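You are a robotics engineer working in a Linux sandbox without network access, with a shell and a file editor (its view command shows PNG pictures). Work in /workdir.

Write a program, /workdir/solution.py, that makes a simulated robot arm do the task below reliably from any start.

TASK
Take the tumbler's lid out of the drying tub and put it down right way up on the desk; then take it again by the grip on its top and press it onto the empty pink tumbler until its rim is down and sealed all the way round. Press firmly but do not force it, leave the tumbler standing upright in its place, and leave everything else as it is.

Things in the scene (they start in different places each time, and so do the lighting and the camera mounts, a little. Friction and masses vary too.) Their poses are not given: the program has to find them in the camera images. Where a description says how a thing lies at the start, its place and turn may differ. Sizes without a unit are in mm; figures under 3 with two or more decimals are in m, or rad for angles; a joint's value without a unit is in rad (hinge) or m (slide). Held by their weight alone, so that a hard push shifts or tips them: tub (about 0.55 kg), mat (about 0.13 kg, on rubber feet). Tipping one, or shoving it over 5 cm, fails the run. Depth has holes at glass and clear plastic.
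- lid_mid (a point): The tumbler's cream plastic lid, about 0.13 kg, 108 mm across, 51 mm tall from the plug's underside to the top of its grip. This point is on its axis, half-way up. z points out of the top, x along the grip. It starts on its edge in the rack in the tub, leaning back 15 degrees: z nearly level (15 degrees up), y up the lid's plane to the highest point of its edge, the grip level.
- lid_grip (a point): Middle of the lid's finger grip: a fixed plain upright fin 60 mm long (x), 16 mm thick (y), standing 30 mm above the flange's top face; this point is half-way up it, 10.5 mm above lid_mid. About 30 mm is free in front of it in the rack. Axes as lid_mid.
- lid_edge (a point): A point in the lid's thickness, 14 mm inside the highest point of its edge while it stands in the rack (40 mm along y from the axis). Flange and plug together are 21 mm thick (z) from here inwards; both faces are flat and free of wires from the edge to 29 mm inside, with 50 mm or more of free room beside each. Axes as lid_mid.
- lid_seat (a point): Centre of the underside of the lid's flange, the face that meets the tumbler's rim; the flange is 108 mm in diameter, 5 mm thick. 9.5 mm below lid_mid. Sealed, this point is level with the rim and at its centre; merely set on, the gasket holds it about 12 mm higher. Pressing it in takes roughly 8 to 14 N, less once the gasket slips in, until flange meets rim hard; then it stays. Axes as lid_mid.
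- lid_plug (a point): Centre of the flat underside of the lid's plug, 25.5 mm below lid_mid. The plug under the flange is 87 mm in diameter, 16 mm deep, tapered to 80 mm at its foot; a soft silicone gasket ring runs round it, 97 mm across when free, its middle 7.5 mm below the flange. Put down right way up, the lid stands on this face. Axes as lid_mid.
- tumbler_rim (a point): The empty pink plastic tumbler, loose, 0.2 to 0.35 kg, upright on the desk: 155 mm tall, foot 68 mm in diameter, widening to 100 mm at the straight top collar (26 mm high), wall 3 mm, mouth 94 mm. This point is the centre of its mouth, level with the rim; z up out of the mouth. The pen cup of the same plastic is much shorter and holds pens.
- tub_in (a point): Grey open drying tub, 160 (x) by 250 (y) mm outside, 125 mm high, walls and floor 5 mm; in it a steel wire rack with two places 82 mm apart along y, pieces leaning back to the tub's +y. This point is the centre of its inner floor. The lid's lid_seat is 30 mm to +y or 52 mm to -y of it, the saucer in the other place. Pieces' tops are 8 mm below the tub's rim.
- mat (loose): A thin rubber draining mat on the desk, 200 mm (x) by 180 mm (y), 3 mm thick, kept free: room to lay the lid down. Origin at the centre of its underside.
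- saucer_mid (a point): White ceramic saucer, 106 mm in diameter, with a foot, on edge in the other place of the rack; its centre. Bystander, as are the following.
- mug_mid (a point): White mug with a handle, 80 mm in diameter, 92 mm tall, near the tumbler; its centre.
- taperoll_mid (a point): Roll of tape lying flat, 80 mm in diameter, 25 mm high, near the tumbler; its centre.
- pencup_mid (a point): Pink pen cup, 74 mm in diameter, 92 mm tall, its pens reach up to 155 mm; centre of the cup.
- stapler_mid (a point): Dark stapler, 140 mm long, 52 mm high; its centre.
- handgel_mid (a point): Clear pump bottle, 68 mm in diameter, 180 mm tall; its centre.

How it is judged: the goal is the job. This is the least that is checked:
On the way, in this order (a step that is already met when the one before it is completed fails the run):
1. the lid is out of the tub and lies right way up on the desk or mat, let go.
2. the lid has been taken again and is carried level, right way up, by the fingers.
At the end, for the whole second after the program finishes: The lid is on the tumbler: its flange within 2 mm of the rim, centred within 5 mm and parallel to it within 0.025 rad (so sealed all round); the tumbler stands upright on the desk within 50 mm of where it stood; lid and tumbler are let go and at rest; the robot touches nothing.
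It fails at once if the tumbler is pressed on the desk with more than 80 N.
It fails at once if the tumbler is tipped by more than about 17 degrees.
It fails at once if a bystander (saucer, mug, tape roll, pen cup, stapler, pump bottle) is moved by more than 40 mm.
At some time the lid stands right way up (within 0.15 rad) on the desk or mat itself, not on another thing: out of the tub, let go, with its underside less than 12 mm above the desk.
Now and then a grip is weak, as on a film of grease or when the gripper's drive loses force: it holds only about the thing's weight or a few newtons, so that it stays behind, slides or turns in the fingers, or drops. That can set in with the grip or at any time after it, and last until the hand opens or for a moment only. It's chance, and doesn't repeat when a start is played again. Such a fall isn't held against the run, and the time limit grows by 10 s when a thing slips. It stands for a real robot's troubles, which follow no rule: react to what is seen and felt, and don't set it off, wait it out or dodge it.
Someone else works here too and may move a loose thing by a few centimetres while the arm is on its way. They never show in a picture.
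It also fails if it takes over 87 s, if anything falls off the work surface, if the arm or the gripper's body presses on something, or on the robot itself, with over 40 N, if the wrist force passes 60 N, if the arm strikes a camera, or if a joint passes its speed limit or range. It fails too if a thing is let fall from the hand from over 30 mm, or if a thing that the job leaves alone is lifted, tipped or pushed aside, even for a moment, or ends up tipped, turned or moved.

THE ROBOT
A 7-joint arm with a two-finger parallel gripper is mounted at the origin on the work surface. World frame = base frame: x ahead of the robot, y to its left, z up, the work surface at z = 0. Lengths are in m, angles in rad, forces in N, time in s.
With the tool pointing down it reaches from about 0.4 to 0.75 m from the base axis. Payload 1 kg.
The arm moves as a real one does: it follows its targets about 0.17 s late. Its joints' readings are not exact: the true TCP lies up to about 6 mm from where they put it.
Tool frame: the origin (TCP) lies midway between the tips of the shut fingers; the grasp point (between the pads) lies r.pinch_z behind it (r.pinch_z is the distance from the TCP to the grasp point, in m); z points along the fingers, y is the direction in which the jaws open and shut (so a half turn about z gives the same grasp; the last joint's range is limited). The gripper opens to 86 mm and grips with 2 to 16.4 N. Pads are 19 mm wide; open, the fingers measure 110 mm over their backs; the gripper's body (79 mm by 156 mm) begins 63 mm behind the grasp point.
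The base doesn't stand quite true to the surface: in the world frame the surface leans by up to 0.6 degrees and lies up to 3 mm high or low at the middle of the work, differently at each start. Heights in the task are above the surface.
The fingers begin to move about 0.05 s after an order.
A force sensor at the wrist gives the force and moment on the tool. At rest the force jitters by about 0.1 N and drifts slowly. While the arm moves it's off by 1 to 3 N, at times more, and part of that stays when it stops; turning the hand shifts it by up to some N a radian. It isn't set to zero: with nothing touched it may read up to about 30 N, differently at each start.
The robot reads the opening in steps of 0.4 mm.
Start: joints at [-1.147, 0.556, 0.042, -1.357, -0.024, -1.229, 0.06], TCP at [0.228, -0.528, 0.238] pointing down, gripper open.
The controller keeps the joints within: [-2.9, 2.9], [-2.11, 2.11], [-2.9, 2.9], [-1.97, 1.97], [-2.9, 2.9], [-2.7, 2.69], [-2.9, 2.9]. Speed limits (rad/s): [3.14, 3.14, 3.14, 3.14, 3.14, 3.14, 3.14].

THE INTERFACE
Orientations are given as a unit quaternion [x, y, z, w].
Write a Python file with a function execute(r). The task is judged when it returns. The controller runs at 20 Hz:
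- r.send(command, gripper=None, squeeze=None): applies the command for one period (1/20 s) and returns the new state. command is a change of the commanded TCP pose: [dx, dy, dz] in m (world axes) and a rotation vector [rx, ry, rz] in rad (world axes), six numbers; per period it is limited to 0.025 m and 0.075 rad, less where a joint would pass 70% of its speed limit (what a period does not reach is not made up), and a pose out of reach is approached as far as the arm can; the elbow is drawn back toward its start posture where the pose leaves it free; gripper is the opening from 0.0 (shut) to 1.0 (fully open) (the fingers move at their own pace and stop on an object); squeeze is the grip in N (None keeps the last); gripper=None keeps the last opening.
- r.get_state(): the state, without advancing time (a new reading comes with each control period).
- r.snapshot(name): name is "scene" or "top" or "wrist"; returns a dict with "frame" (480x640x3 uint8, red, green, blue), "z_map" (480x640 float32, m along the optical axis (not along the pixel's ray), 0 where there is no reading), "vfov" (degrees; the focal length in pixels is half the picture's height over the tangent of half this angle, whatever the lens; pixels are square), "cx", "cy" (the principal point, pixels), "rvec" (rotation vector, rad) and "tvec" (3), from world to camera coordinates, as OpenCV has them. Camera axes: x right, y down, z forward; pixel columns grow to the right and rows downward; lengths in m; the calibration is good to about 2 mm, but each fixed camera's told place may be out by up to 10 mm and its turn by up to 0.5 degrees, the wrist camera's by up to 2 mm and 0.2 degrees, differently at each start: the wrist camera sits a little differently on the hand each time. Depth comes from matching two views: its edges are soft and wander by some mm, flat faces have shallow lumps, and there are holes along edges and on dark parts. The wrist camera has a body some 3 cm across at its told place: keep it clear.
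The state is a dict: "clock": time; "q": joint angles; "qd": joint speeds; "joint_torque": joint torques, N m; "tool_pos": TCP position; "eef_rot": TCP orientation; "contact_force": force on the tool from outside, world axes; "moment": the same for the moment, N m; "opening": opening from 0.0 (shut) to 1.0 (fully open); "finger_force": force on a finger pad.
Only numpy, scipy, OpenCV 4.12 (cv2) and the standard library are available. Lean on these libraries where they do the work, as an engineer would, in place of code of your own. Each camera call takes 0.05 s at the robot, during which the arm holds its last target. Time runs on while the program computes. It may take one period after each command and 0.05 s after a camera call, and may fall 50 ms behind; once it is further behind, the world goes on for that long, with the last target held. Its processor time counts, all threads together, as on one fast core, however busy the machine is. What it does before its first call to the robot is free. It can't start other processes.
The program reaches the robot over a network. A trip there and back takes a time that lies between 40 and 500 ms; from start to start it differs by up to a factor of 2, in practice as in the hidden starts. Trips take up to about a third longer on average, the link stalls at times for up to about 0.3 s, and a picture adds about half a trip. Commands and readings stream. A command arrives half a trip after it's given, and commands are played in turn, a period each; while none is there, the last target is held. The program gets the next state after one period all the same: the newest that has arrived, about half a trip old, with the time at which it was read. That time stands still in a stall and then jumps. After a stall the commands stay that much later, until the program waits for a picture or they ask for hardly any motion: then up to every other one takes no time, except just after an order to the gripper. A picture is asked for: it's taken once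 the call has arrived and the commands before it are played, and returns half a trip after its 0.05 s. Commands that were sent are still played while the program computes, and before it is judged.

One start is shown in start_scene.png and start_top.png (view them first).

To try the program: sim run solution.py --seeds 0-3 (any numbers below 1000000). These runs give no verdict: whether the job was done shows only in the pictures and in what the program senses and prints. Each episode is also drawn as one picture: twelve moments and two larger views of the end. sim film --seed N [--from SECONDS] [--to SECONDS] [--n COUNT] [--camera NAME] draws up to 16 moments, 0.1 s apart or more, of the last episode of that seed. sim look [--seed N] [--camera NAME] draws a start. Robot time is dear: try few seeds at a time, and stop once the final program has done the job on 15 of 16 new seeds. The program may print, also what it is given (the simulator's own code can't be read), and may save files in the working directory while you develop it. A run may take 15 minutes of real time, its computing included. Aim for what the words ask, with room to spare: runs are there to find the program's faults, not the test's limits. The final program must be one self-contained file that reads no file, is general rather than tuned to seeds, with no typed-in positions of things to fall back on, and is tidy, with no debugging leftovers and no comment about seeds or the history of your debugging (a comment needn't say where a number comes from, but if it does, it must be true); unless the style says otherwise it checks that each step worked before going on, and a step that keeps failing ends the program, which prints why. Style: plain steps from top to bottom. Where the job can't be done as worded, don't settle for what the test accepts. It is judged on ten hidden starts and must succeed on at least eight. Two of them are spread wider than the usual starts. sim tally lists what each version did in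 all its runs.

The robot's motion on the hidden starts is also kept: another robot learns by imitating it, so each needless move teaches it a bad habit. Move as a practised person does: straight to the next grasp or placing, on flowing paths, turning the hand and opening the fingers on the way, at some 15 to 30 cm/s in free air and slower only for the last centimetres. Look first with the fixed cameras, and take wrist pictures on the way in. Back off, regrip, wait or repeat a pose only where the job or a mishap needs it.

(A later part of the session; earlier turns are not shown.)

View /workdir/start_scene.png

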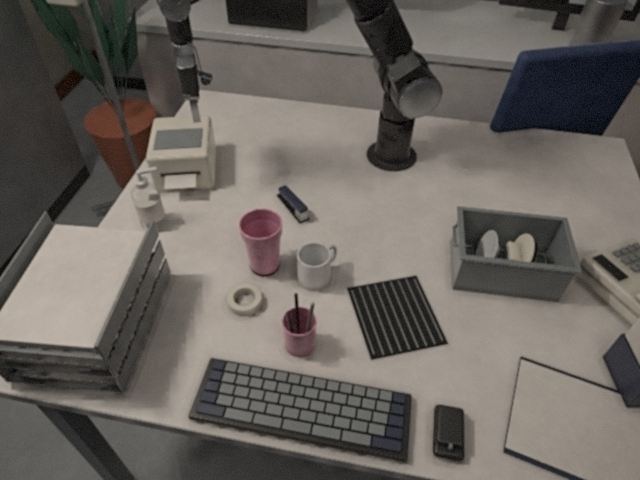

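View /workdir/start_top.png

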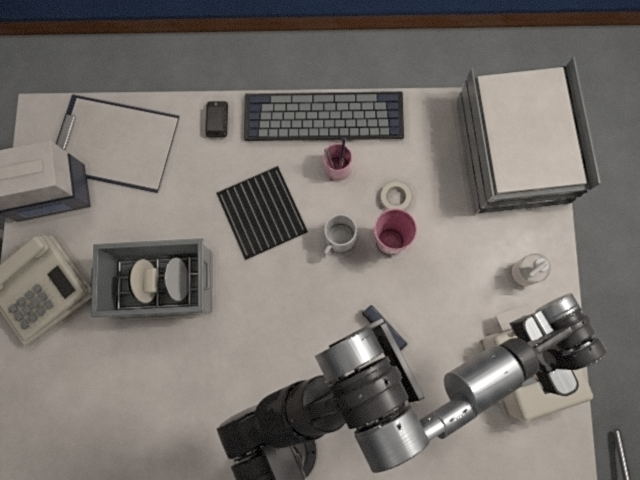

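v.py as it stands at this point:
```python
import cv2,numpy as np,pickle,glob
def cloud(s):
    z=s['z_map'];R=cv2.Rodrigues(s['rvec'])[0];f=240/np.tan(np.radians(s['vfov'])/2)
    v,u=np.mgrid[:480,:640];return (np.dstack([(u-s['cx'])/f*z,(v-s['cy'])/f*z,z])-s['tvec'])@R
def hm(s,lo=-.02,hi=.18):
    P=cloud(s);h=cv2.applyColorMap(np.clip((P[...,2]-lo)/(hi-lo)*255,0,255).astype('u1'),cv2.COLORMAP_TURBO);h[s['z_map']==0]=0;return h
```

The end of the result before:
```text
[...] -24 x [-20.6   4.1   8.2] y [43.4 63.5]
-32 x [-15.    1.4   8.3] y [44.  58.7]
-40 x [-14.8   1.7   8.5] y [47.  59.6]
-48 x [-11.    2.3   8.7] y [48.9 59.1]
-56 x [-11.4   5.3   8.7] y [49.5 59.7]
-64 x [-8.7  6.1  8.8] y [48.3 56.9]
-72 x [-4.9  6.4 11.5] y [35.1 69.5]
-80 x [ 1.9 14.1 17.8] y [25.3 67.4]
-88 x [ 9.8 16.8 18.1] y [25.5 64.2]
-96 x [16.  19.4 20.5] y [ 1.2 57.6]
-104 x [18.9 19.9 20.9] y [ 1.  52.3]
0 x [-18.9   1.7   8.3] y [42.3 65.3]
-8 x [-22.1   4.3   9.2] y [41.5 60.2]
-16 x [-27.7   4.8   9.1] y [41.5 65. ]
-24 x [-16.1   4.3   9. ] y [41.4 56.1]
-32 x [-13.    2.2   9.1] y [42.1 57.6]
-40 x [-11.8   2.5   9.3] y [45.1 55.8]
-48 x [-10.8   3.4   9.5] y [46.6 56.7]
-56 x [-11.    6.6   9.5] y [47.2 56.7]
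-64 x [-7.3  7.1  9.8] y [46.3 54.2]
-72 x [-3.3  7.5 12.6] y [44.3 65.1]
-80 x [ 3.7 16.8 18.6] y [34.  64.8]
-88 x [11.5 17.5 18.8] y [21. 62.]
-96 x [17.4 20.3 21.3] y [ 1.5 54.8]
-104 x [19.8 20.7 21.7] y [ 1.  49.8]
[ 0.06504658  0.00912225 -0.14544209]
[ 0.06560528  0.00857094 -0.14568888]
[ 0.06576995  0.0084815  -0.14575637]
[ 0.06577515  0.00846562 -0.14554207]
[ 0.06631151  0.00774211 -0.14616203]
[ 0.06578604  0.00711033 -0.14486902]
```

```bash
cd /workdir; python3 -c "
from v import *
log,pics=pickle.load(open('data/ex1.pkl','rb'))
def y(s):
    f=cv2.blur(s['frame'].astype('f4'),(5,5))+1;L=np.log(f[...,0]/f[...,2]);L-=np.median(L)
    return cv2.applyColorMap(np.clip((L+.1)/.3*255,0,255).astype('u1'),cv2.COLORMAP_TURBO)
a=[y(pics[i][1]) for i in (1,3,9)]+[y(pickle.load(open(f,'rb'))['top']) for f in sorted(glob.glob('data/g*'))[:6]]
cv2.imwrite('pics/d.png',np.vstack([np.hstack(a[i*3:i*3+3]) for i in range(3)]))"
```

View /workdir/pics/d.png

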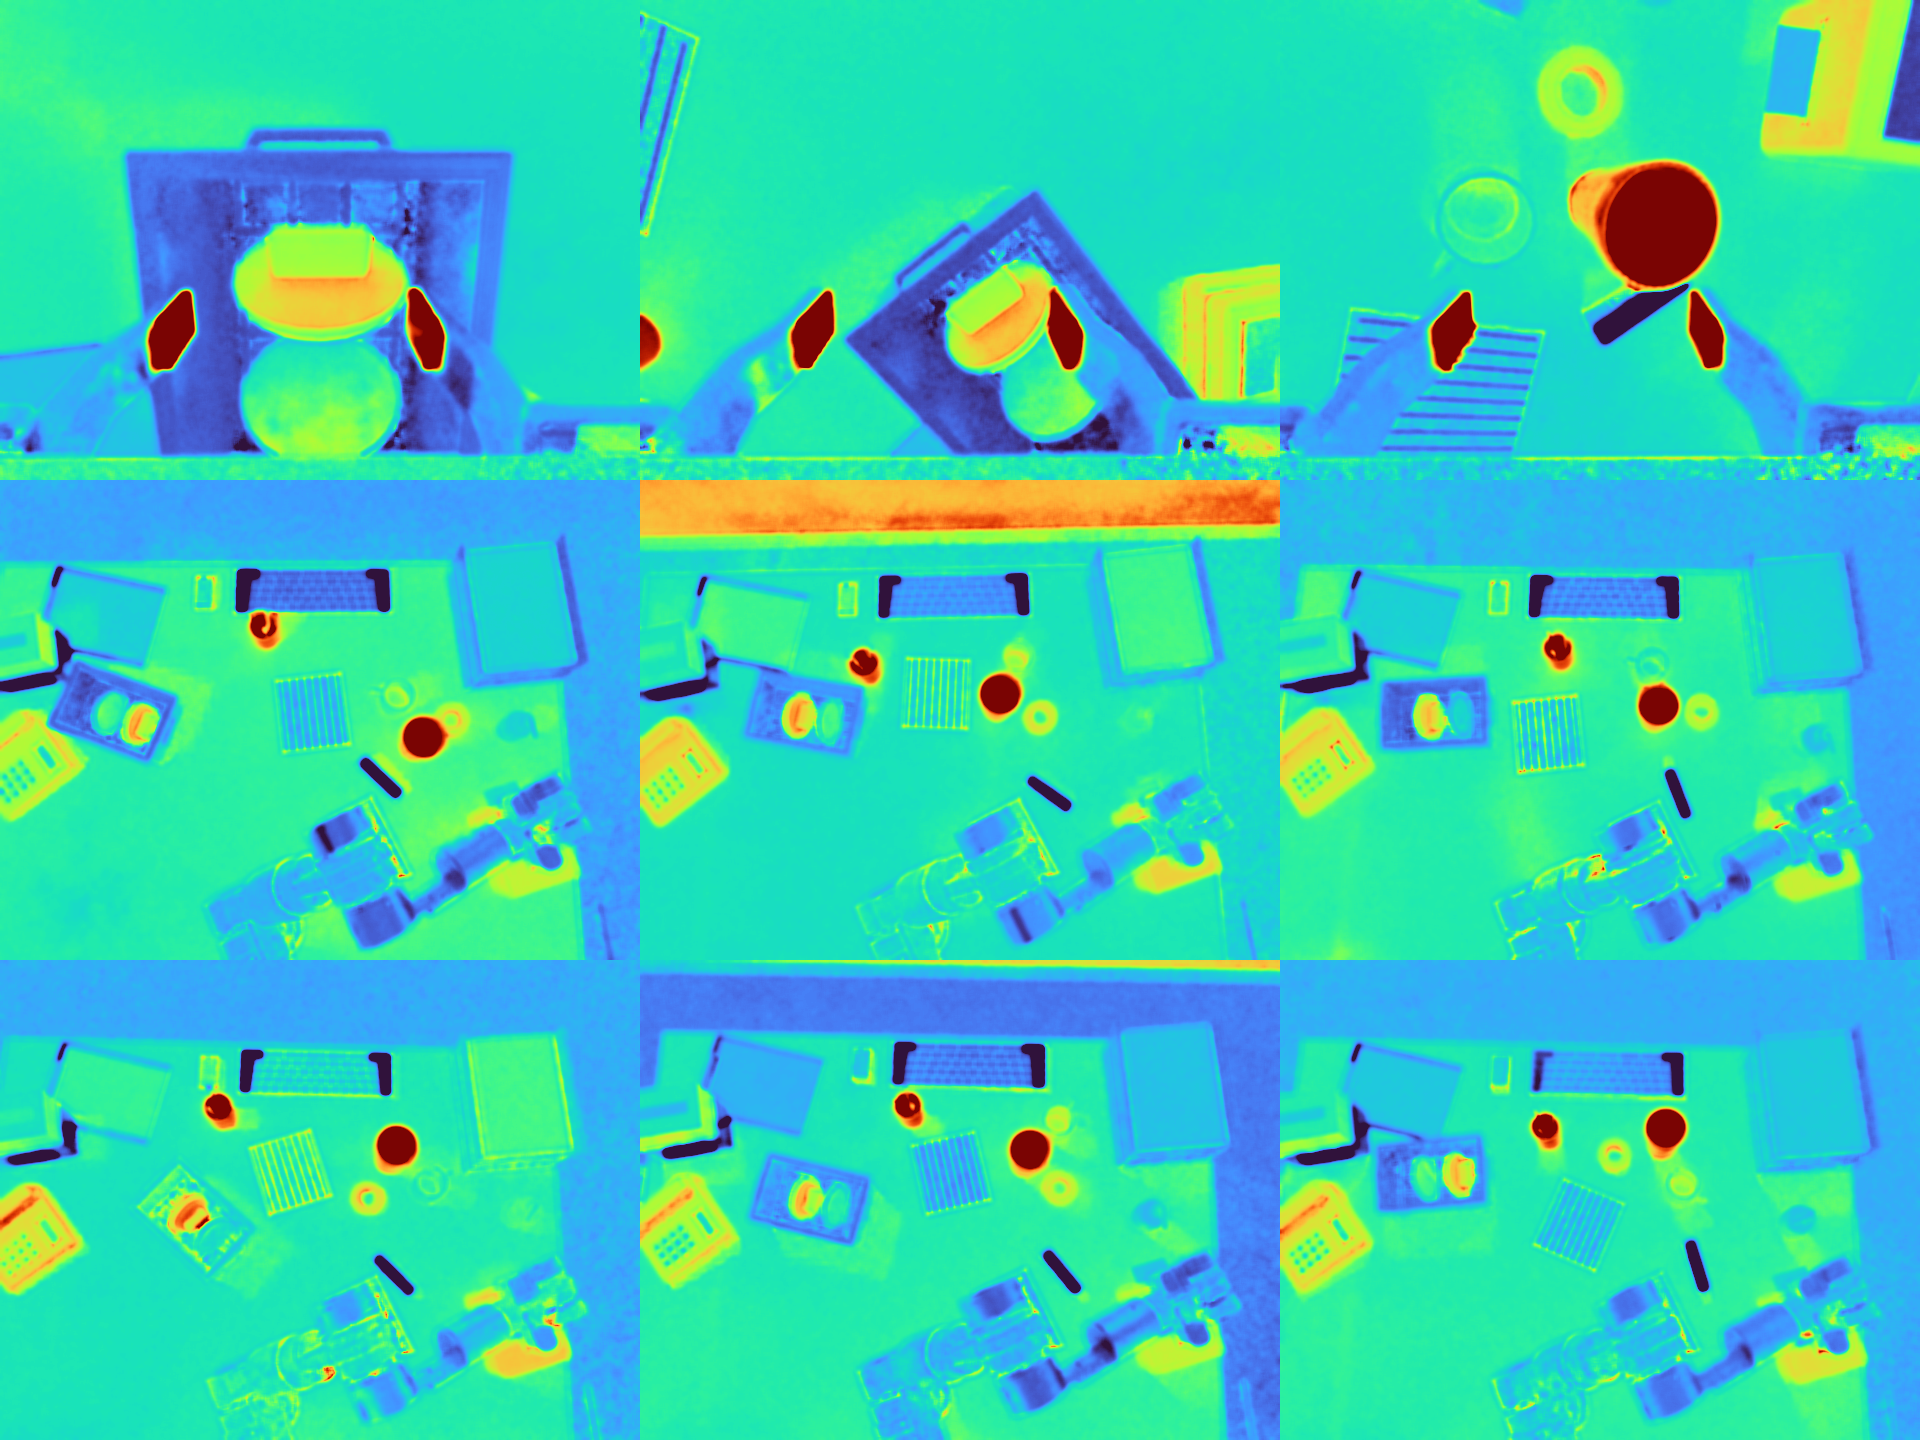

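```bash
cd /workdir; cat > solution.py <<'E'
"""Take the lid out of the drying tub, lay it on the mat, take it again and seal the tumbler."""
from collections import namedtuple

import cv2
import numpy as np
from scipy import ndimage
from scipy.optimize import least_squares
from scipy.spatial.transform import Rotation as Rot

UP = np.array([0.0, 0.0, 1.0])
DT = 0.05

# Things. The lid's frame has its origin at the seat, z out of the top, x along the fin.
FLANGE_R, FLANGE_T = 0.054, 0.005
PLUG_R, PLUG_FOOT_R, PLUG_T = 0.0435, 0.040, 0.016
FIN_HALF, FIN_MID = np.array([0.030, 0.008, 0.015]), np.array([0.0, 0.0, 0.020])
TUB_HALF, TUB_H = np.array([0.080, 0.125]), 0.125
RACK_PLACES, RACK_LEAN, RACK_SEAT_H = (0.030, -0.052), np.radians(15), 0.064
TUMBLER_R, TUMBLER_WALL, TUMBLER_H, COLLAR_H = 0.050, 0.003, 0.155, 0.026
MAT_T = 0.003

# Robot.
JAW = 0.086
FIRM, LIGHT = 16.4, 4.0
FAST, NEAR, SLOW = 0.28, 0.12, 0.04
TURN_RATE = 0.9
CARRY_H = 0.225
SHOULDER, WRIST_BACK, WRIST_REACH = np.array([0.0, 0.0, 0.282]), 0.309, (0.49, 0.76)

# Height map of the desk.
CELL, MAP_ORIGIN, MAP_SHAPE = 0.005, np.array([0.0, -0.7]), (190, 290)

Pose = namedtuple("Pose", "p R")


class Failed(Exception):
    """A step that cannot be completed."""


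def unit(v):
    return v / np.linalg.norm(v)


def azimuth(v):
    return np.arctan2(v[1], v[0])


def heading(angle):
    return np.array([np.cos(angle), np.sin(angle), 0.0])


def frame(x, z):
    """The rotation with this z axis whose x axis lies nearest to x."""
    z = unit(z)
    y = unit(np.cross(z, x))
    return Rot.from_matrix(np.c_[np.cross(y, z), y, z])


def hand(angle, tilt=0.0):
    """Hand pointing down with its camera towards the azimuth, fingers swung that way by tilt."""
    return frame(heading(angle), -UP) * Rot.from_rotvec([0, tilt, 0])


def place(pose, local):
    return pose.p + pose.R.apply(local)


def axis(pose, i):
    return pose.R.as_matrix()[:, i]


def lean(pose):
    return np.arccos(np.clip(axis(pose, 2)[2], -1, 1))


def shifted(pose, by):
    return Pose(pose.p + by, pose.R)


def thin(points, most):
    return points[:: len(points) // most + 1]


# ---------------------------------------------------------------- seeing

class View:
    """A picture as world points, with their colours and their heights above the desk."""

    def __init__(self, shot, step):
        self.R, self.t = Rot.from_rotvec(shot["rvec"]), shot["tvec"]
        self.eye = -self.R.inv().apply(self.t)
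        self.f = 240 / np.tan(np.radians(shot["vfov"]) / 2)
        self.centre = np.array([shot["cx"], shot["cy"]])
        self.depth = shot["z_map"]
        z = self.depth[::step, ::step]
        v, u = np.mgrid[0:480:step, 0:640:step]
        rays = np.dstack([(u - shot["cx"]) / self.f, (v - shot["cy"]) / self.f, np.ones(u.shape)])
        self.rays = rays @ self.R.as_matrix()
        self.xyz = self.eye + self.rays * z[..., None]
        self.ok = z > 0

        rgb = cv2.blur(shot["frame"].astype(np.float32), (3, 3))[::step, ::step] + 1
        red, green, blue = np.log(rgb).transpose(2, 0, 1)
        self.light = rgb.mean(2)
        low = self.ok & (abs(self.xyz[..., 2]) < 0.03) & (np.hypot(*self.xyz[..., :2].T).T < 0.85)
        desk = low & (self.light > 0.6 * np.percentile(self.light[low], 80))
        self.desk_light = np.median(self.light[desk])
        self.warmth = red - blue - np.median((red - blue)[desk])
        redness = red - green - np.median((red - green)[desk])
        self.pink = (redness > 0.17) & (redness > self.warmth + 0.03)

        p = thin(self.xyz[desk], 2000)
        A = np.c_[p[:, :2], np.ones(len(p))]
        self.plane = np.array([0, 0, np.median(p[:, 2])])
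        for band in (0.015, 0.008, 0.005):
            near = abs(A @ self.plane - p[:, 2]) < band
            self.plane = np.linalg.lstsq(A[near], p[near, 2], rcond=None)[0]
        self.h = self.xyz[..., 2] - self.desk_z(self.xyz)

    def desk_z(self, p):
        return p[..., :2] @ self.plane[:2] + self.plane[2]

    def desk_normal(self):
        return unit(np.r_[-self.plane[:2], 1.0])

    def at_height(self, mask, height):
        """Where the masked pixels' rays meet a level at this height above the desk."""
        rays = self.rays[mask]
        drop = self.desk_z(self.eye) + height - self.eye[2]
        return self.eye + rays * (drop / (rays[:, 2] - rays[:, :2] @ self.plane[:2]))[:, None]

    def depth_behind(self, points):
        """How far behind each point in the picture the seen surface lies (NaN if unseen)."""
        c = self.R.apply(points) + self.t
        u, v = (c[:, :2] / c[:, 2:] * self.f + self.centre).T
        z = ndimage.map_coordinates(self.depth, [v, u], order=0)
        return np.where(z > 0, z - c[:, 2], np.nan)


def blobs(mask, least):
    count, labels, stats, _ = cv2.connectedComponentsWithStats(mask.astype(np.uint8))
    return [labels == i for i in range(1, count) if stats[i, cv2.CC_STAT_AREA] >= least]


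def raise_map(heights, points, h):
    ij = np.round((points[:, :2] - MAP_ORIGIN) / CELL).astype(int)
    inside = ((ij >= 0) & (ij < MAP_SHAPE)).all(1)
    np.maximum.at(heights, tuple(ij[inside].T), np.broadcast_to(h, len(ij))[inside])


def height_map(top):
    heights = np.zeros(MAP_SHAPE)
    below_arm = top.ok & (top.h < 0.21)
    raise_map(heights, top.xyz[below_arm], top.h[below_arm])
    return heights


def find_tub(top, heights):
    """The tub's pose, up to a half turn, from the rectangle of its rim."""
    def off_rim(xy, yaw):
        local = abs(xy @ Rot.from_euler("z", yaw).as_matrix()[:2, :2])
        return (local - TUB_HALF + 0.0025).max(-1)

    at_rim = (abs(heights - TUB_H) < 0.022).astype(np.float32)
    patch = np.mgrid[-35:36, -35:36].transpose(1, 2, 0) * CELL
    matches = []
    for yaw in np.radians(np.arange(-90, 90, 6)):
        d = off_rim(patch, yaw)
        template = (abs(d) < 0.008) - 0.7 * (abs(abs(d) - 0.022) < 0.005)
        score = cv2.filter2D(at_rim, -1, template.astype(np.float32))
        best = np.unravel_index(score.argmax(), MAP_SHAPE)
        matches.append((score[best], *(MAP_ORIGIN + CELL * np.array(best)), yaw))
    score, *x = max(matches)
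    if score < 120:
        raise Failed("no tub in sight")
    rim = top.xyz[top.ok & (abs(top.h - TUB_H) < 0.015)][:, :2]
    rim = rim[abs(off_rim(rim - x[:2], x[2])) < 0.015]
    x = least_squares(lambda x: off_rim(rim - x[:2], x[2]), x, loss="soft_l1", f_scale=0.004).x
    return Pose(np.r_[x[:2], 0.0], Rot.from_euler("z", x[2]))


def find_lid_in_rack(top, tub):
    """Of the four ways the lid can stand in the rack, the one that covers most cream colour."""
    local = (top.xyz - tub.p) @ tub.R.as_matrix()
    pieces = top.ok & (abs(local[..., :2]) < [0.055, 0.105]).all(-1) & (top.h > 0.05)
    pieces &= top.light > 0.6 * np.percentile(top.light[pieces], 90)
    points = np.c_[top.xyz[pieces][:, :2], top.h[pieces]]
    cream = np.clip(top.warmth[pieces] - np.percentile(top.warmth[pieces], 25), -0.1, 0.1)
    ways = []
    for back in (axis(tub, 1), -axis(tub, 1)):
        face = -np.cos(RACK_LEAN) * back + np.sin(RACK_LEAN) * UP
        for y in RACK_PLACES:
            ways.append(Pose(tub.p + y * back + RACK_SEAT_H * UP, frame(np.cross(back, UP), face)))
    return max(ways, key=lambda lid: cream[lid_distance(points, lid) < 0.008].sum())


def find_mat(top):
    dark = (top.light < 0.55 * top.desk_light) & ~(top.ok & (abs(top.h) > 0.015))
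    dark = cv2.morphologyEx(dark.astype(np.uint8), cv2.MORPH_CLOSE, np.ones((5, 5)))
    dark = cv2.morphologyEx(dark, cv2.MORPH_OPEN, np.ones((15, 15)))
    found = []
    for blob in blobs(dark, 2000):
        centre, size, turn = cv2.minAreaRect(top.at_height(blob, MAT_T)[:, :2].astype(np.float32))
        found.append((abs(np.sort(size) - [0.18, 0.20]).sum(), *centre, turn))
    if not found or min(found)[0] > 0.08:
        raise Failed("no mat in sight")
    _, x, y, turn = min(found)
    return Pose(np.array([x, y, MAT_T]), Rot.from_euler("z", turn, degrees=True))


def find_tumbler(top):
    """The rough centre of the tumbler's mouth: the widest pink thing."""
    pink = ndimage.binary_fill_holes(top.pink & ~(top.ok & (top.h < -0.05)))
    width = ndimage.distance_transform_edt(pink)
    if width.max() < 15:
        raise Failed("no tumbler in sight")
    return top.at_height(width > width.max() - 2, TUMBLER_H).mean(0)


def lid_distance(points, lid):
    """Signed distance from the lid's surface."""
    q = (points - lid.p) @ lid.R.as_matrix()
    r, z = np.hypot(q[:, 0], q[:, 1]), q[:, 2]

    def box(d):
        return np.sqrt((np.maximum(d, 0) ** 2).sum(0)) + np.minimum(d.max(0), 0)

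    flange = box(np.array([r - FLANGE_R, abs(z - FLANGE_T / 2) - FLANGE_T / 2]))
    plug = box(np.array([r - PLUG_R, abs(z + PLUG_T / 2) - PLUG_T / 2]))
    fin = box((abs(q - FIN_MID) - FIN_HALF).T)
    return np.minimum(np.minimum(flange, plug), fin)


def fit_lid(points, lid, scales):
    def moved(x):
        return Pose(lid.p + x[:3], Rot.from_rotvec(x[3:] / FLANGE_R) * lid.R)

    x = np.zeros(6)
    for scale in scales:
        x = least_squares(lambda x: lid_distance(points, moved(x)), x, loss="cauchy",
                          f_scale=scale, x_scale=0.01, ftol=1e-3, gtol=None, max_nfev=20).x
    return moved(x)


LID_SAMPLES = np.array([[r * np.cos(a), r * np.sin(a), FLANGE_T]
                        for r in (0.02, 0.035, 0.049) for a in np.arange(24) * np.pi / 12]
                       + [[x, 0, z] for x in np.linspace(-0.025, 0.025, 8) for z in (0.02, 0.031)])


def lid_match(view, points, lid):
    """How many of the points a lid pose explains; none if the camera sees through that lid."""
    behind = view.depth_behind(place(lid, LID_SAMPLES))
    if (behind > 0.008).mean() > 0.1 or (abs(behind) < 0.025).mean() < 0.25:
        return 0.0
    return (abs(lid_distance(points, lid)) < 0.002).mean()


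def off_hand(view, tool, opening):
    """Mask of the points that do not belong to the gripper."""
    x, y, z = ((view.xyz - tool.p) @ tool.R.as_matrix()).transpose(2, 0, 1)
    fingers = (abs(x) < 0.014) & (abs(abs(y) - opening * JAW / 2 - 0.008) < 0.012) & (z < 0.003)
    return view.ok & ~fingers & (z > -0.045)


def see_lid(view, guess):
    """The lid's pose in a wrist picture, near the guess; None if it is not there."""
    near = np.linalg.norm(view.xyz - guess.p, axis=2) < 0.11
    cream = view.ok & near & (view.h > 0.008) & (view.warmth > 0.02) & (view.warmth < 0.22)
    cream &= ~view.pink & (view.light > 0.3 * view.desk_light)
    cream = ndimage.binary_opening(cream)
    if cream.sum() < 300:
        return None
    points = thin(view.xyz[cream], 500)
    middle = np.median(points, axis=0)
    starts = [guess, Pose(middle - guess.R.apply([0, 0, 0.008]), guess.R)]
    best, best_match = None, 0.4
    for start in starts:
        lid = fit_lid(points, start, (0.008, 0.001))
        match = lid_match(view, points, lid)
        print("   lid match", round(match, 2), cream.sum())
        if match > best_match:
            best, best_match = lid, match
        if match > 0.7:
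            break
    return best


def see_rim(view, guess):
    """The centre of the tumbler's mouth in a wrist picture; None if it is not there."""
    collar = view.ok & view.pink & (abs(view.h - TUMBLER_H + 0.011) < 0.010)
    collar &= np.linalg.norm(view.xyz[..., :2] - guess[:2], axis=2) < 0.13
    if collar.sum() < 100:
        return None
    points = thin(view.xyz[collar], 600)[:, :2]

    def off_wall(centre):
        out = points - centre
        facing = (out * (view.eye[:2] - points)).sum(1) > 0
        return np.linalg.norm(out, axis=1) - TUMBLER_R + TUMBLER_WALL * ~facing

    fits = [least_squares(off_wall, start, loss="cauchy", f_scale=0.002, x_scale=0.01)
            for start in (guess[:2], points.mean(0))]
    fit = min(fits, key=lambda f: f.cost)
    print("   rim", collar.sum(), np.median(abs(fit.fun)), np.percentile(view.h[view.ok & view.pink], [95, 99]))
    if np.median(abs(fit.fun)) > 0.0025:
        return None
    return np.r_[fit.x, view.desk_z(fit.x) + TUMBLER_H]


# ---------------------------------------------------------------- moving

class Arm:
    """Streams smooth tool paths and keeps track of the commanded pose."""

    def __init__(self, r):
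        self.r = r
        self.state = r.get_state()
        self.target = self.pose()

    def pose(self):
        return Pose(np.array(self.state["tool_pos"]), Rot.from_quat(self.state["eef_rot"]))

    def force(self):
        return np.array(self.state["contact_force"])

    def gap(self):
        return self.state["opening"] * JAW

    def holding(self):
        return abs(self.gap() - 2 * FIN_HALF[0]) < 0.006

    def pinch(self, point, R):
        """The tool pose that has this point between the pads."""
        return Pose(point + R.apply([0, 0, self.r.pinch_z]), R)

    def step(self, to=None, gripper=None, squeeze=None):
        to = to or self.target
        command = np.r_[to.p - self.target.p, (to.R * self.target.R.inv()).as_rotvec()]
        self.state = self.r.send(command, gripper, squeeze)
        self.target = to

    def wait(self, done, seconds):
        for _ in range(round(seconds / DT)):
            if done():
                return True
            self.step()
        return done()

    def settle(self):
        self.state = self.r.get_state()
        self.wait(lambda: abs(self.state["qd"]).max() < 0.03, 1.0)
        self.target = self.pose()

    def move(self, *legs, blend=0.45, stop=lambda: False):
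        """Run through (pose, speed) legs with rounded corners. False if stop() cut it short."""
        times, rows = [0.0], [np.r_[self.target.p, self.target.R.as_quat()]]
        last = self.target
        for pose, speed in legs:
            turn = (pose.R * last.R.inv()).magnitude()
            times.append(times[-1] + max(np.linalg.norm(pose.p - last.p) / speed, turn / TURN_RATE))
            q = pose.R.as_quat()
            rows.append(np.r_[pose.p, q * np.sign(q @ rows[-1][3:])])
            last = pose
        window = np.hanning(round(blend / DT) + 2)[1:-1]
        t = np.arange(2 - len(window), np.ceil(times[-1] / DT) + len(window)) * DT
        path = [np.convolve(np.interp(t, times, column), window / window.sum(), "valid")
                for column in np.transpose(rows)]
        for row in np.transpose(path):
            self.step(Pose(row[:3], Rot.from_quat(row[3:])))
            if stop():
                return False
        return True

    def look(self):
        """A wrist picture with the gripper masked out."""
        view = View(self.r.snapshot("wrist"), 2)
        self.settle()
        view.ok = off_hand(view, self.pose(), self.state["opening"])
        return view

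    def grip(self):
        """Close on the fin's ends; True if they are held."""
        self.step(gripper=0.0, squeeze=FIRM)
        self.wait(lambda: self.state["finger_force"] > 0.7 * FIRM or self.gap() < 0.05, 1.8)
        return self.holding()

    def release(self):
        self.step(gripper=1.0)
        for _ in range(5):
            self.step()


def swing(start, end, count=6):
    """Legs at carrying height from start round the base to above end."""
    legs = []
    turn = (end.R * start.R.inv()).as_rotvec()
    for s in np.linspace(0, 1, count + 1)[1:-1]:
        angle = (1 - s) * azimuth(start.p) + s * azimuth(end.p)
        radius = (1 - s) * np.hypot(*start.p[:2]) + s * np.hypot(*end.p[:2])
        p = radius * heading(angle) + max(start.p[2], CARRY_H) * UP
        legs.append((Pose(p, Rot.from_rotvec(s * turn) * start.R), FAST))
    return legs


HAND_SAMPLES = np.array(
    [[x, y, z] for x in (-0.04, 0.04) for y in np.linspace(-0.078, 0.078, 5)
     for z in (-0.075, -0.125, -0.175)]
    + [[0.08, 0.008, -0.13]]
    + [[r * np.cos(a), r * np.sin(a), z] for r, z in ((0.04, -0.21), (0.06, -0.26), (0.07, -0.31))
       for a in np.arange(6) * np.pi / 3])


def plan_laying(arm, heights, mat, came_from):
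    """The spot on the mat and the hand's azimuth and tilt that leave the hand most room."""
    solid = ndimage.maximum_filter(heights, 2)[::2, ::2, None] > 0.012 + np.arange(32) * 2 * CELL
    room = ndimage.distance_transform_edt(~solid, sampling=2 * CELL)
    offsets = np.mgrid[-2:3, -2:3, 0:1].reshape(3, -1).T * 0.018
    spots = place(mat, offsets)
    fins = spots + (PLUG_T + FIN_MID[2]) * UP
    best = (-np.inf,)
    for tilt in np.radians([45, 38]):
        for angle in came_from + np.radians(np.arange(-70, 71, 10)):
            laying, taking = (arm.pinch(np.zeros(3), hand(angle, t)) for t in (tilt, 0))
            body = np.r_[place(laying, HAND_SAMPLES), place(taking, HAND_SAMPLES)]
            index = (fins[:, None] + body - np.r_[MAP_ORIGIN, 0.012]) / (2 * CELL)
            clear = ndimage.map_coordinates(room, index.T, order=1, mode="nearest").min(0)
            reach = np.linalg.norm(fins + place(laying, [0, 0, -WRIST_BACK]) - SHOULDER, axis=1)
            score = (np.minimum(clear, 0.05) - 0.2 * np.linalg.norm(offsets, axis=1)
                     - 0.01 * abs(angle - came_from) + 0.06 * tilt
                     - 5 * abs(reach - np.clip(reach, *WRIST_REACH)))
            i = score.argmax()
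            if score[i] > best[0]:
                best = (score[i], clear[i], spots[i], angle, tilt)
    print("   plan", best)
    if best[1] < 0.015:
        raise Failed("no room for the hand round the mat")
    return best[2:]


def relative(tool, thing):
    return Pose(tool.R.inv().apply(thing.p - tool.p), tool.R.inv() * thing.R)


def carried(tool, held):
    return Pose(place(tool, held.p), tool.R * held.R)


def say(arm, text, pose=None):
    extra = "" if pose is None else f"{(pose.p*1e3).round(1)} {pose.R.as_euler('xyz', degrees=True).round(1)}"
    print(f"{arm.state['clock']:5.1f} {text} {extra} gap {arm.gap()*1e3:.1f} F {arm.force().round(1)} q {arm.state['q'].round(2)}")


def execute(r):
    top = View(r.snapshot("top"), 1)
    arm = Arm(r)
    heights = height_map(top)
    tub = find_tub(top, heights)
    lid = find_lid_in_rack(top, tub)
    mat = find_mat(top)
    rim = find_tumbler(top)
    raise_map(heights, top.at_height(top.pink, 0.13), TUMBLER_H)
    arm.settle()
    say(arm, "survey", lid)

    angle = azimuth(axis(lid, 2))
    above = Pose(place(lid, FIN_MID) * [1, 1, 0] + 0.17 * UP, hand(angle))
    arm.move(*swing(arm.target, above), (above, FAST), blend=0.6)
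    view = arm.look()
    lid = see_lid(view, lid)
    say(arm, "lid", lid)
    seen = view.ok & (view.h < 0.14)
    raise_map(heights, view.xyz[seen], view.h[seen])
    angle = azimuth(np.cross(axis(lid, 0), UP) * np.sign(np.cross(axis(lid, 0), UP) @ axis(lid, 2)))
    grasp = arm.pinch(place(lid, FIN_MID + [0, 0, 0.003]) + 0.003 * UP, hand(angle))
    arm.move((shifted(grasp, 0.07 * UP), NEAR), (shifted(grasp, 0.015 * UP), NEAR), (grasp, SLOW), blend=0.35)
    arm.step(); arm.step()
    print(arm.grip())
    say(arm, "gripped", arm.pose())
    held = relative(arm.pose(), lid)
    say(arm, "held", held)
    spot, angle, tilt = plan_laying(arm, heights, mat, angle)

    out = unit(UP - axis(lid, 2) * axis(lid, 2)[2])
    clear = Pose((grasp.p + 0.04 * out) * [1, 1, 0] + 0.21 * UP, grasp.R)
    over = arm.pinch(spot + 0.13 * UP, hand(angle, tilt))
    mid = Pose((0.3 * clear.p + 0.7 * over.p) * [1, 1, 0] + 0.21 * UP, over.R)
    arm.move((shifted(grasp, 0.04 * out), NEAR), (clear, FAST), (mid, FAST), (over, FAST))
    view = arm.look()
    lid = see_lid(view, carried(arm.pose(), held))
    held = relative(arm.pose(), lid)
    say(arm, "held", held)

    floor = view.desk_z(spot) + MAT_T
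    normal = view.desk_normal()
    downhill = unit(axis(lid, 2) * (axis(lid, 2) @ normal) - normal)
    edge = place(lid, [0, 0, -PLUG_T]) + PLUG_FOOT_R * downhill
    levelling = Rot.align_vectors([normal], [axis(lid, 2)])[0].as_rotvec()
    lever = place(lid, FIN_MID) - edge
    rock = [Rot.from_rotvec(s * levelling).apply(lever) - lever for s in (1 / 3, 2 / 3, 1)]
    drop = np.r_[(spot - place(lid, FIN_MID) - rock[-1])[:2], floor - edge[2]]
    touch = shifted(arm.target, drop)
    arm.move((shifted(touch, 0.015 * UP), NEAR), (touch, SLOW), blend=0.3)
    arm.step(squeeze=LIGHT)
    arm.move(*[(shifted(touch, d), SLOW) for d in rock], blend=0.25)
    arm.step(); arm.step()
    say(arm, "rocked", arm.pose())
    arm.release()
    lid = Pose(np.r_[spot[:2], floor + PLUG_T], Rot.from_rotvec(levelling) * lid.R)
    above = Pose(lid.p + 0.075 * UP, hand(angle))
    arm.move((shifted(arm.target, 0.02 * UP), NEAR), (above, FAST))
    view = arm.look()
    say(arm, "expect", lid)
    lid = see_lid(view, lid)
    say(arm, "lid", lid)
    print(lid.p[2] - view.desk_z(lid.p))
    side = np.cross(axis(lid, 0), UP)
    angle = azimuth(side * np.sign(side @ heading(angle)))
    grasp = arm.pinch(place(lid, [0, 0, FLANGE_T + r.pinch_z + 0.002]), frame(heading(angle), -view.desk_normal()))
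    arm.move((shifted(grasp, 0.04 * UP), NEAR), (shifted(grasp, 0.012 * UP), NEAR), (grasp, SLOW), blend=0.35)
    arm.step(); arm.step()
    print(arm.grip())
    held = relative(arm.pose(), lid)
    say(arm, "held", held)

    over = Pose(rim - 0.06 * heading(angle) + 0.055 * UP, grasp.R)
    arm.move((Pose(np.r_[grasp.p[:2], over.p[2]], grasp.R), FAST), (over, FAST))
    view = arm.look()
    print("rim top", rim)
    rim = see_rim(view, rim)
    print("rim", rim)
    lid = see_lid(view, carried(arm.pose(), held))
    held = relative(arm.pose(), lid)
    say(arm, "held", held)
    normal = view.desk_normal()
    R = Rot.align_vectors([normal], [axis(lid, 2)])[0] * arm.pose().R
    sealed = Pose(rim - R.apply(held.p), R)
    say(arm, "sealed", sealed)
    arm.move((shifted(sealed, 0.035 * UP), NEAR), (shifted(sealed, 0.018 * UP), SLOW))
    arm.wait(lambda: abs(arm.state["qd"]).max() < 0.02, 1.0)
    zero = arm.force()
    for i in range(160):
        arm.step(shifted(arm.target, -(0.0005 if i < 30 else 0.00025) * UP))
        f = arm.force() - zero
        if i % 2 == 0:
            print(i, ((arm.target.p - sealed.p) * 1e3).round(1), ((arm.pose().p - sealed.p) * 1e3).round(1), f.round(1))
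        if f[2] > 24:
            break
    arm.move((shifted(arm.pose(), 0 * UP), SLOW), blend=0.2)
    arm.release()
    arm.move((shifted(arm.target, 0.07 * UP), NEAR))
    view = arm.look()
    lid = see_lid(view, carried(sealed, held))
    say(arm, "end", lid)
    print(lid.p - rim, lid.p[2] - view.desk_z(lid.p), np.arccos(axis(lid, 2) @ view.desk_normal()))
E
cat > wrap.py <<'E'


_execute = execute
def execute(r):
    import pickle, traceback, hashlib
    log, pics = [], []
    class P:
        pinch_z = r.pinch_z
        def get_state(s): return r.get_state()
        def send(s, c, gripper=None, squeeze=None):
            st = r.send(c, gripper, squeeze); log.append((np.array(c), gripper, squeeze, st)); return st
        def snapshot(s, n):
            d = r.snapshot(n); pics.append((n, d, r.get_state(), len(log))); return d
    try:
        _execute(P())
    except Exception:
        print(traceback.format_exc())
    tag = hashlib.md5(pics[0][1]['rvec'].tobytes()).hexdigest()[:5]
    print('TAG', tag)
    pickle.dump((log, pics), open('data/r_%s.pkl' % tag, 'wb'))
E
cat > go.sh <<'E'
cat solution.py wrap.py > dev.py; sim run dev.py --seeds $1
E
cat > t1.py <<'E'
from solution import *
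import glob,pickle,time
class A: 
    pinch=lambda s,p,R:Pose(p+R.apply([0,0,.0115]),R)
for f in sorted(glob.glob('data/g*')):
    t=time.process_time();top=View(pickle.load(open(f,'rb'))['top'],1);H=height_map(top);tub=find_tub(top,H);lid=find_lid_in_rack(top,tub);mat=find_mat(top);rim=find_tumbler(top)
    raise_map(H, top.at_height(top.pink, 0.13), TUMBLER_H)
    print(lid.p.round(3),np.degrees(azimuth(axis(lid,2))).round(),mat.p.round(3),rim.round(3),time.process_time()-t);t=time.process_time()
    plan_laying(A(),H,mat,azimuth(axis(lid,2)));print(time.process_time()-t)
log,pics=pickle.load(open('data/ex1.pkl','rb'))
top=View(pickle.load(open('data/g0.pkl','rb'))['top'],1);lid=find_lid_in_rack(top,find_tub(top,height_map(top)));rim=find_tumbler(top)
for k in (0,1,3,9,4):
    n,s,st=pics[k];t=time.process_time();v=View(s,2);v.ok=off_hand(v,Pose(st['tool_pos'],Rot.from_quat(st['eef_rot'])),st['opening'])
    if k<4:
      for d in (0,.03):
        l=see_lid(v,shifted(lid,np.array([d,-d,0])));print(l.p.round(4),l.R.as_euler('xyz',degrees=True).round(1),v.plane.round(4),time.process_time()-t)
    else: print(see_rim(v,rim),v.plane)
E
OMP_NUM_THREADS=1 OPENBLAS_NUM_THREADS=1 python3 t1.py
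```

```text
[0.507 0.324 0.064] -111.0 [ 0.541 -0.098  0.003] [ 0.449 -0.359  0.16 ] 0.352031522
   plan (np.float64(0.08801785234231385), np.float64(0.04438462104245561), array([ 0.54055452, -0.09771335,  0.003     ]), np.float64(-1.5931446741011908), np.float64(0.7853981633974483))
0.085533372
[0.526 0.314 0.064] -102.0 [ 0.588 -0.034  0.003] [ 0.546 -0.195  0.15 ] 0.2977401019999999
   plan (np.float64(0.06099174579761188), np.float64(0.03507438070671135), array([ 0.55160104, -0.03187188,  0.003     ]), np.float64(-2.9933065778090677), np.float64(0.7853981633974483))
0.07691085600000003
[0.509 0.337 0.064] -88.0 [0.479 0.042 0.003] [ 0.524 -0.238  0.152] 0.29189363700000004
   plan (np.float64(0.08259350694547071), np.float64(0.05118630451462395), array([0.48347643, 0.0058836 , 0.003     ]), np.float64(-1.5305870481508228), np.float64(0.6632251157578453))
0.078922618
[0.473 0.212 0.064] -131.0 [ 0.598 -0.035  0.003] [ 0.629 -0.298  0.167] 0.30021106500000005
   plan (np.float64(0.08174366222647148), np.float64(0.05241222384100052), array([ 0.59254687, -0.07513442,  0.003     ]), np.float64(-2.2913567506511843), np.float64(0.6632251157578453))
0.07805801700000004
[0.477 0.296 0.064] -101.0 [ 0.57  -0.067  0.003] [ 0.593 -0.262  0.158] 0.29176978500000006
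   plan (np.float64(0.08275703417787006), np.float64(0.044469132130006146), array([ 0.55228569, -0.07189513,  0.003     ]), np.float64(-1.2457741185861204), np.float64(0.7853981633974483))
0.0904042249999999
[0.556 0.268 0.064] -82.0 [ 0.451 -0.039  0.003] [ 0.664 -0.249  0.155] 0.3120704860000001
   plan (np.float64(0.08925611777298244), np.float64(0.043877557221129876), array([ 0.45145944, -0.03903452,  0.003     ]), np.float64(-1.6053472297500502), np.float64(0.7853981633974483))
0.08715141699999984
[0.492 0.229 0.064] -85.0 [ 0.619 -0.032  0.003] [ 0.52  -0.309  0.149] 0.2979304589999998
   plan (np.float64(0.07148281957072211), np.float64(0.04361697952633201), array([ 0.5976592 , -0.07863923,  0.003     ]), np.float64(-1.3133772953096994), np.float64(0.6632251157578453))
0.08323792799999996
[0.472 0.351 0.064] -72.0 [0.527 0.032 0.003] [ 0.449 -0.324  0.16 ] 0.2890028520000003
   plan (np.float64(0.08619350694547072), np.float64(0.052234283486732695), array([0.53286838, 0.0152845 , 0.003     ]), np.float64(-1.2562901132065538), np.float64(0.6632251157578453))
0.08486771500000012
   lid match 0.89 2076
[0.501  0.325  0.0717] [ 75.1  -0.3 -20.6] [ 0.0094  0.0088 -0.0002] 0.04145057800000007
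   lid match 0.93 1987
[0.501  0.3249 0.0716] [ 75.   -0.  -20.8] [ 0.0094  0.0088 -0.0002] 0.08163485399999981
   lid match 0.65 5543
   lid match 0.0 5543
[0.5019 0.324  0.0715] [ 74.5   0.3 -20.9] [ 0.01    0.0093 -0.0006] 0.057177809999999774
   lid match 0.0 4112
   lid match 0.0 4112
Traceback (most recent call last):
  File "/workdir/t1.py", line 16, in <module>
    l=see_lid(v,shifted(lid,np.array([d,-d,0])));print(l.p.round(4),l.R.as_euler('xyz',degrees=True).round(1),v.plane.round(4),time.process_time()-t)
                                                       ^^^
AttributeError: 'NoneType' object has no attribute 'p'
```

```bash
cd /workdir; python3 - <<'E'
s=open('solution.py').read()
a=s.index('def lid_match');b=s.index('def off_hand')
s=s[:a]+'''def is_lid(view, points, lid):
    """True if the picture shows much of a lid so placed, and nowhere sees through it."""
    behind = view.depth_behind(place(lid, LID_SAMPLES))
    d = abs(lid_distance(points, lid))
    print("   lid", (behind > 0.008).mean().round(2), (abs(behind) < 0.004).mean().round(2), (d < 0.002).sum(), (d < 0.008).sum(), len(d))
    return ((behind > 0.008).mean() < 0.1 and (abs(behind) < 0.004).mean() > 0.2
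            and (d < 0.002).sum() > 0.6 * (d < 0.008).sum())


'''+s[b:]
a=s.index('    points = thin(view.xyz[cream], 500)');b=s.index('def see_rim')
s=s[:a]+'''    points = thin(view.xyz[cream], 900)
    shifts = np.mgrid[-6:7, -6:7, 0:1].reshape(3, -1).T * 0.008
    few, warmth = thin(points, 250), thin(thin(view.warmth[cream], 900), 250)
    d = lid_distance((few - shifts[:, None]).reshape(-1, 3), guess).reshape(len(shifts), -1)
    lid = shifted(guess, shifts[(np.exp(-(d / 0.005) ** 2) @ warmth).argmax()])
    lid = fit_lid(points, lid)
    return lid if is_lid(view, points, lid) else None


'''+s[b:]
s=s.replace('''def fit_lid(points, lid, scales):''','''def fit_lid(points, lid):''').replace('''    for scale in scales:
        x = least_squares(lambda x: lid_distance(points, moved(x)), x, loss="cauchy",''','''    for band, scale in ((0.02, 0.004), (0.006, 0.001)):
        near = points[abs(lid_distance(points, moved(x))) < band]
        if len(near) < 20:
            break
        x = least_squares(lambda x: lid_distance(near, moved(x)), x, loss="cauchy",''')
open('solution.py','w').write(s)
E
OMP_NUM_THREADS=1 OPENBLAS_NUM_THREADS=1 python3 t1.py | tail -n +25
```

```text
   lid 0.0 0.49 616 659 692
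[0.5004 0.3251 0.0717] [ 74.9  -0.3 -20.6] [ 0.0094  0.0088 -0.0002] 0.05767663499999953
   lid 0.47 0.07 565 660 663
Traceback (most recent call last):
  File "/workdir/t1.py", line 16, in <module>
    l=see_lid(v,shifted(lid,np.array([d,-d,0])));print(l.p.round(4),l.R.as_euler('xyz',degrees=True).round(1),v.plane.round(4),time.process_time()-t)
                                                       ^^^
AttributeError: 'NoneType' object has no attribute 'p'
```

```bash
cd /workdir; python3 - <<'E'
s=open('solution.py').read()
s=s.replace('''    plug = box(np.array([r - PLUG_R, abs(z + PLUG_T / 2) - PLUG_T / 2]))
''','').replace("np.minimum(np.minimum(flange, plug), fin)","np.minimum(flange, fin)").replace("np.mgrid[-6:7, -6:7, 0:1].reshape(3, -1).T * 0.008","np.mgrid[-8:9, -8:9, 0:1].reshape(3, -1).T * 0.007")
open('solution.py','w').write(s)
E
OMP_NUM_THREADS=1 OPENBLAS_NUM_THREADS=1 python3 t1.py | tail -n +25
```

```text
   lid 0.45 0.05 564 634 692
Traceback (most recent call last):
  File "/workdir/t1.py", line 16, in <module>
    l=see_lid(v,shifted(lid,np.array([d,-d,0])));print(l.p.round(4),l.R.as_euler('xyz',degrees=True).round(1),v.plane.round(4),time.process_time()-t)
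                                                       ^^^
AttributeError: 'NoneType' object has no attribute 'p'
```

```bash
cd /workdir; cat > t2.py <<'E'
from solution import *
import solution,pickle
log,pics=pickle.load(open('data/ex1.pkl','rb'))
top=View(pickle.load(open('data/g0.pkl','rb'))['top'],1);lid=find_lid_in_rack(top,find_tub(top,height_map(top)))
f=fit_lid
def g(p,l):
    o=f(p,l);print(l.p,o.p,o.R.as_euler('xyz',degrees=True));return o
solution.fit_lid=g
n,s,st=pics[0];v=View(s,2);v.ok=off_hand(v,Pose(st['tool_pos'],Rot.from_quat(st['eef_rot'])),st['opening'])
for d in np.linspace(0,.03,7):see_lid(v,shifted(lid,np.array([d,-d,0])))
E
python3 t2.py
```

```text
[0.50038707 0.31736848 0.064     ] [0.4994614  0.32021876 0.07290969] [ 7.46987758e+01 -6.61831008e-02 -2.06935751e+01]
   lid 0.45 0.05 564 634 692
[0.49838707 0.31936848 0.064     ] [0.49935776 0.32026586 0.0729251 ] [ 74.71463423  -0.10279983 -20.68094123]
   lid 0.45 0.05 563 634 689
[0.50338707 0.32136848 0.064     ] [0.50274459 0.32414425 0.07155625] [ 74.74593556  -0.11330042 -20.6293995 ]
   lid 0.01 0.47 614 652 680
[0.50138707 0.32336848 0.064     ] [0.50088474 0.3248806  0.07158116] [ 74.79791418  -0.15312396 -20.6631311 ]
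   lid 0.0 0.47 613 652 674
[0.49938707 0.31836848 0.064     ] [0.49946135 0.32021874 0.0729097 ] [ 7.46987964e+01 -6.61767790e-02 -2.06935028e+01]
   lid 0.45 0.05 564 634 663
[0.50438707 0.32036848 0.064     ] [0.50274457 0.32414425 0.07155623] [ 74.74594212  -0.11329574 -20.62939131]
   lid 0.01 0.47 614 652 663
[0.50238707 0.32236848 0.064     ] [0.50269135 0.32416778 0.07156185] [ 74.75806817  -0.11251398 -20.62252901]
   lid 0.0 0.47 614 652 663
```

```bash
cd /workdir; python3 - <<'E'
s=open('solution.py').read()
a=s.index('def lid_distance');b=s.index('def fit_lid')
s=s[:a]+'''def lid_distance(points, lid):
    """Distance from the lid's top face and fin. Their outline is drawn in a little, so that
    points on opposite edges centre a fit between them."""
    q = (points - lid.p) @ lid.R.as_matrix()
    beyond = np.maximum(np.hypot(q[:, 0], q[:, 1]) - FLANGE_R + 0.0015, 0)
    face = np.hypot(beyond, q[:, 2] - FLANGE_T)
    d = abs(q - FIN_MID) - (FIN_HALF - [0.001, 0, 0]) + FIN_ROUND
    fin = np.linalg.norm(np.maximum(d, 0), axis=1) + np.minimum(d.max(1), 0) - FIN_ROUND
    return np.minimum(face, abs(fin))


'''+s[b:]
s=s.replace("TUB_HALF, TUB_H =","FIN_ROUND = 0.002\nTUB_HALF, TUB_H =").replace("abs(lid_distance(points, moved(x)))","lid_distance(points, moved(x))").replace("abs(lid_distance(points, lid))","lid_distance(points, lid)").replace("ftol=1e-3","ftol=1e-4")
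open('solution.py','w').write(s)
E
python3 t2.py;OMP_NUM_THREADS=1 OPENBLAS_NUM_THREADS=1 python3 t1.py | tail -n +25
```

```text
[0.50038707 0.32436848 0.064     ] [0.50189453 0.32458299 0.07174397] [ 74.84251327  -0.16054061 -20.6605721 ]
   lid 0.0 0.48 585 632 692
[0.49138707 0.32636848 0.064     ] [0.5018945  0.32458301 0.07174398] [ 74.84252833  -0.16048364 -20.66058452]
   lid 0.0 0.48 585 632 689
[0.50338707 0.32136848 0.064     ] [0.50189406 0.3245832  0.07174401] [ 74.84257836  -0.1603489  -20.66056506]
   lid 0.0 0.48 585 632 680
[0.50138707 0.32336848 0.064     ] [0.50189431 0.32458307 0.07174397] [ 74.84250624  -0.1603897  -20.66057626]
   lid 0.0 0.48 585 632 674
[0.49238707 0.32536848 0.064     ] [0.50189449 0.32458301 0.07174398] [ 74.84252991  -0.16047394 -20.66058554]
   lid 0.0 0.48 585 632 663
[0.50438707 0.32036848 0.064     ] [0.50189332 0.32458347 0.07174401] [ 74.84255305  -0.15995738 -20.66056151]
   lid 0.0 0.48 585 632 663
[0.50238707 0.32236848 0.064     ] [0.50189358 0.32458338 0.07174404] [ 74.84258868  -0.15989617 -20.6605961 ]
   lid 0.0 0.48 585 632 663
   lid 0.0 0.48 585 632 692
[0.5019 0.3246 0.0717] [ 74.8  -0.2 -20.7] [ 0.0094  0.0088 -0.0002] 0.044616422999999905
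   lid 0.0 0.48 585 632 663
[0.5019 0.3246 0.0717] [ 74.8  -0.2 -20.7] [ 0.0094  0.0088 -0.0002] 0.08005834599999995
   lid 0.0 0.49 483 524 792
[0.5009 0.3246 0.0718] [ 74.8  -0.4 -21. ] [ 0.01    0.0093 -0.0006] 0.05697318799999973
   lid 0.0 0.49 679 732 823
[0.501  0.3245 0.0717] [ 74.8  -0.1 -21. ] [ 0.01    0.0093 -0.0006] 0.09128553399999983
   lid 0.0 0.49 591 639 877
[0.5023 0.3239 0.0721] [ 74.9  -0.7 -21. ] [0.0082 0.0052 0.0018] 0.05194846900000005
   lid 0.0 0.49 591 638 705
[0.5023 0.3239 0.0721] [ 74.9  -0.5 -21.1] [0.0082 0.0052 0.0018] 0.09318407200000012
   rim 943 0.0007041766606518916 [0.15188734 0.15336783]
[ 0.44329702 -0.36406636  0.15801778] [0.00786824 0.00279946 0.000549  ]
   rim 1224 0.0007140195777064714 [0.15145803 0.15325134]
[ 0.44368412 -0.36219385  0.15410911] [0.0025764  0.01109872 0.00198589]
```

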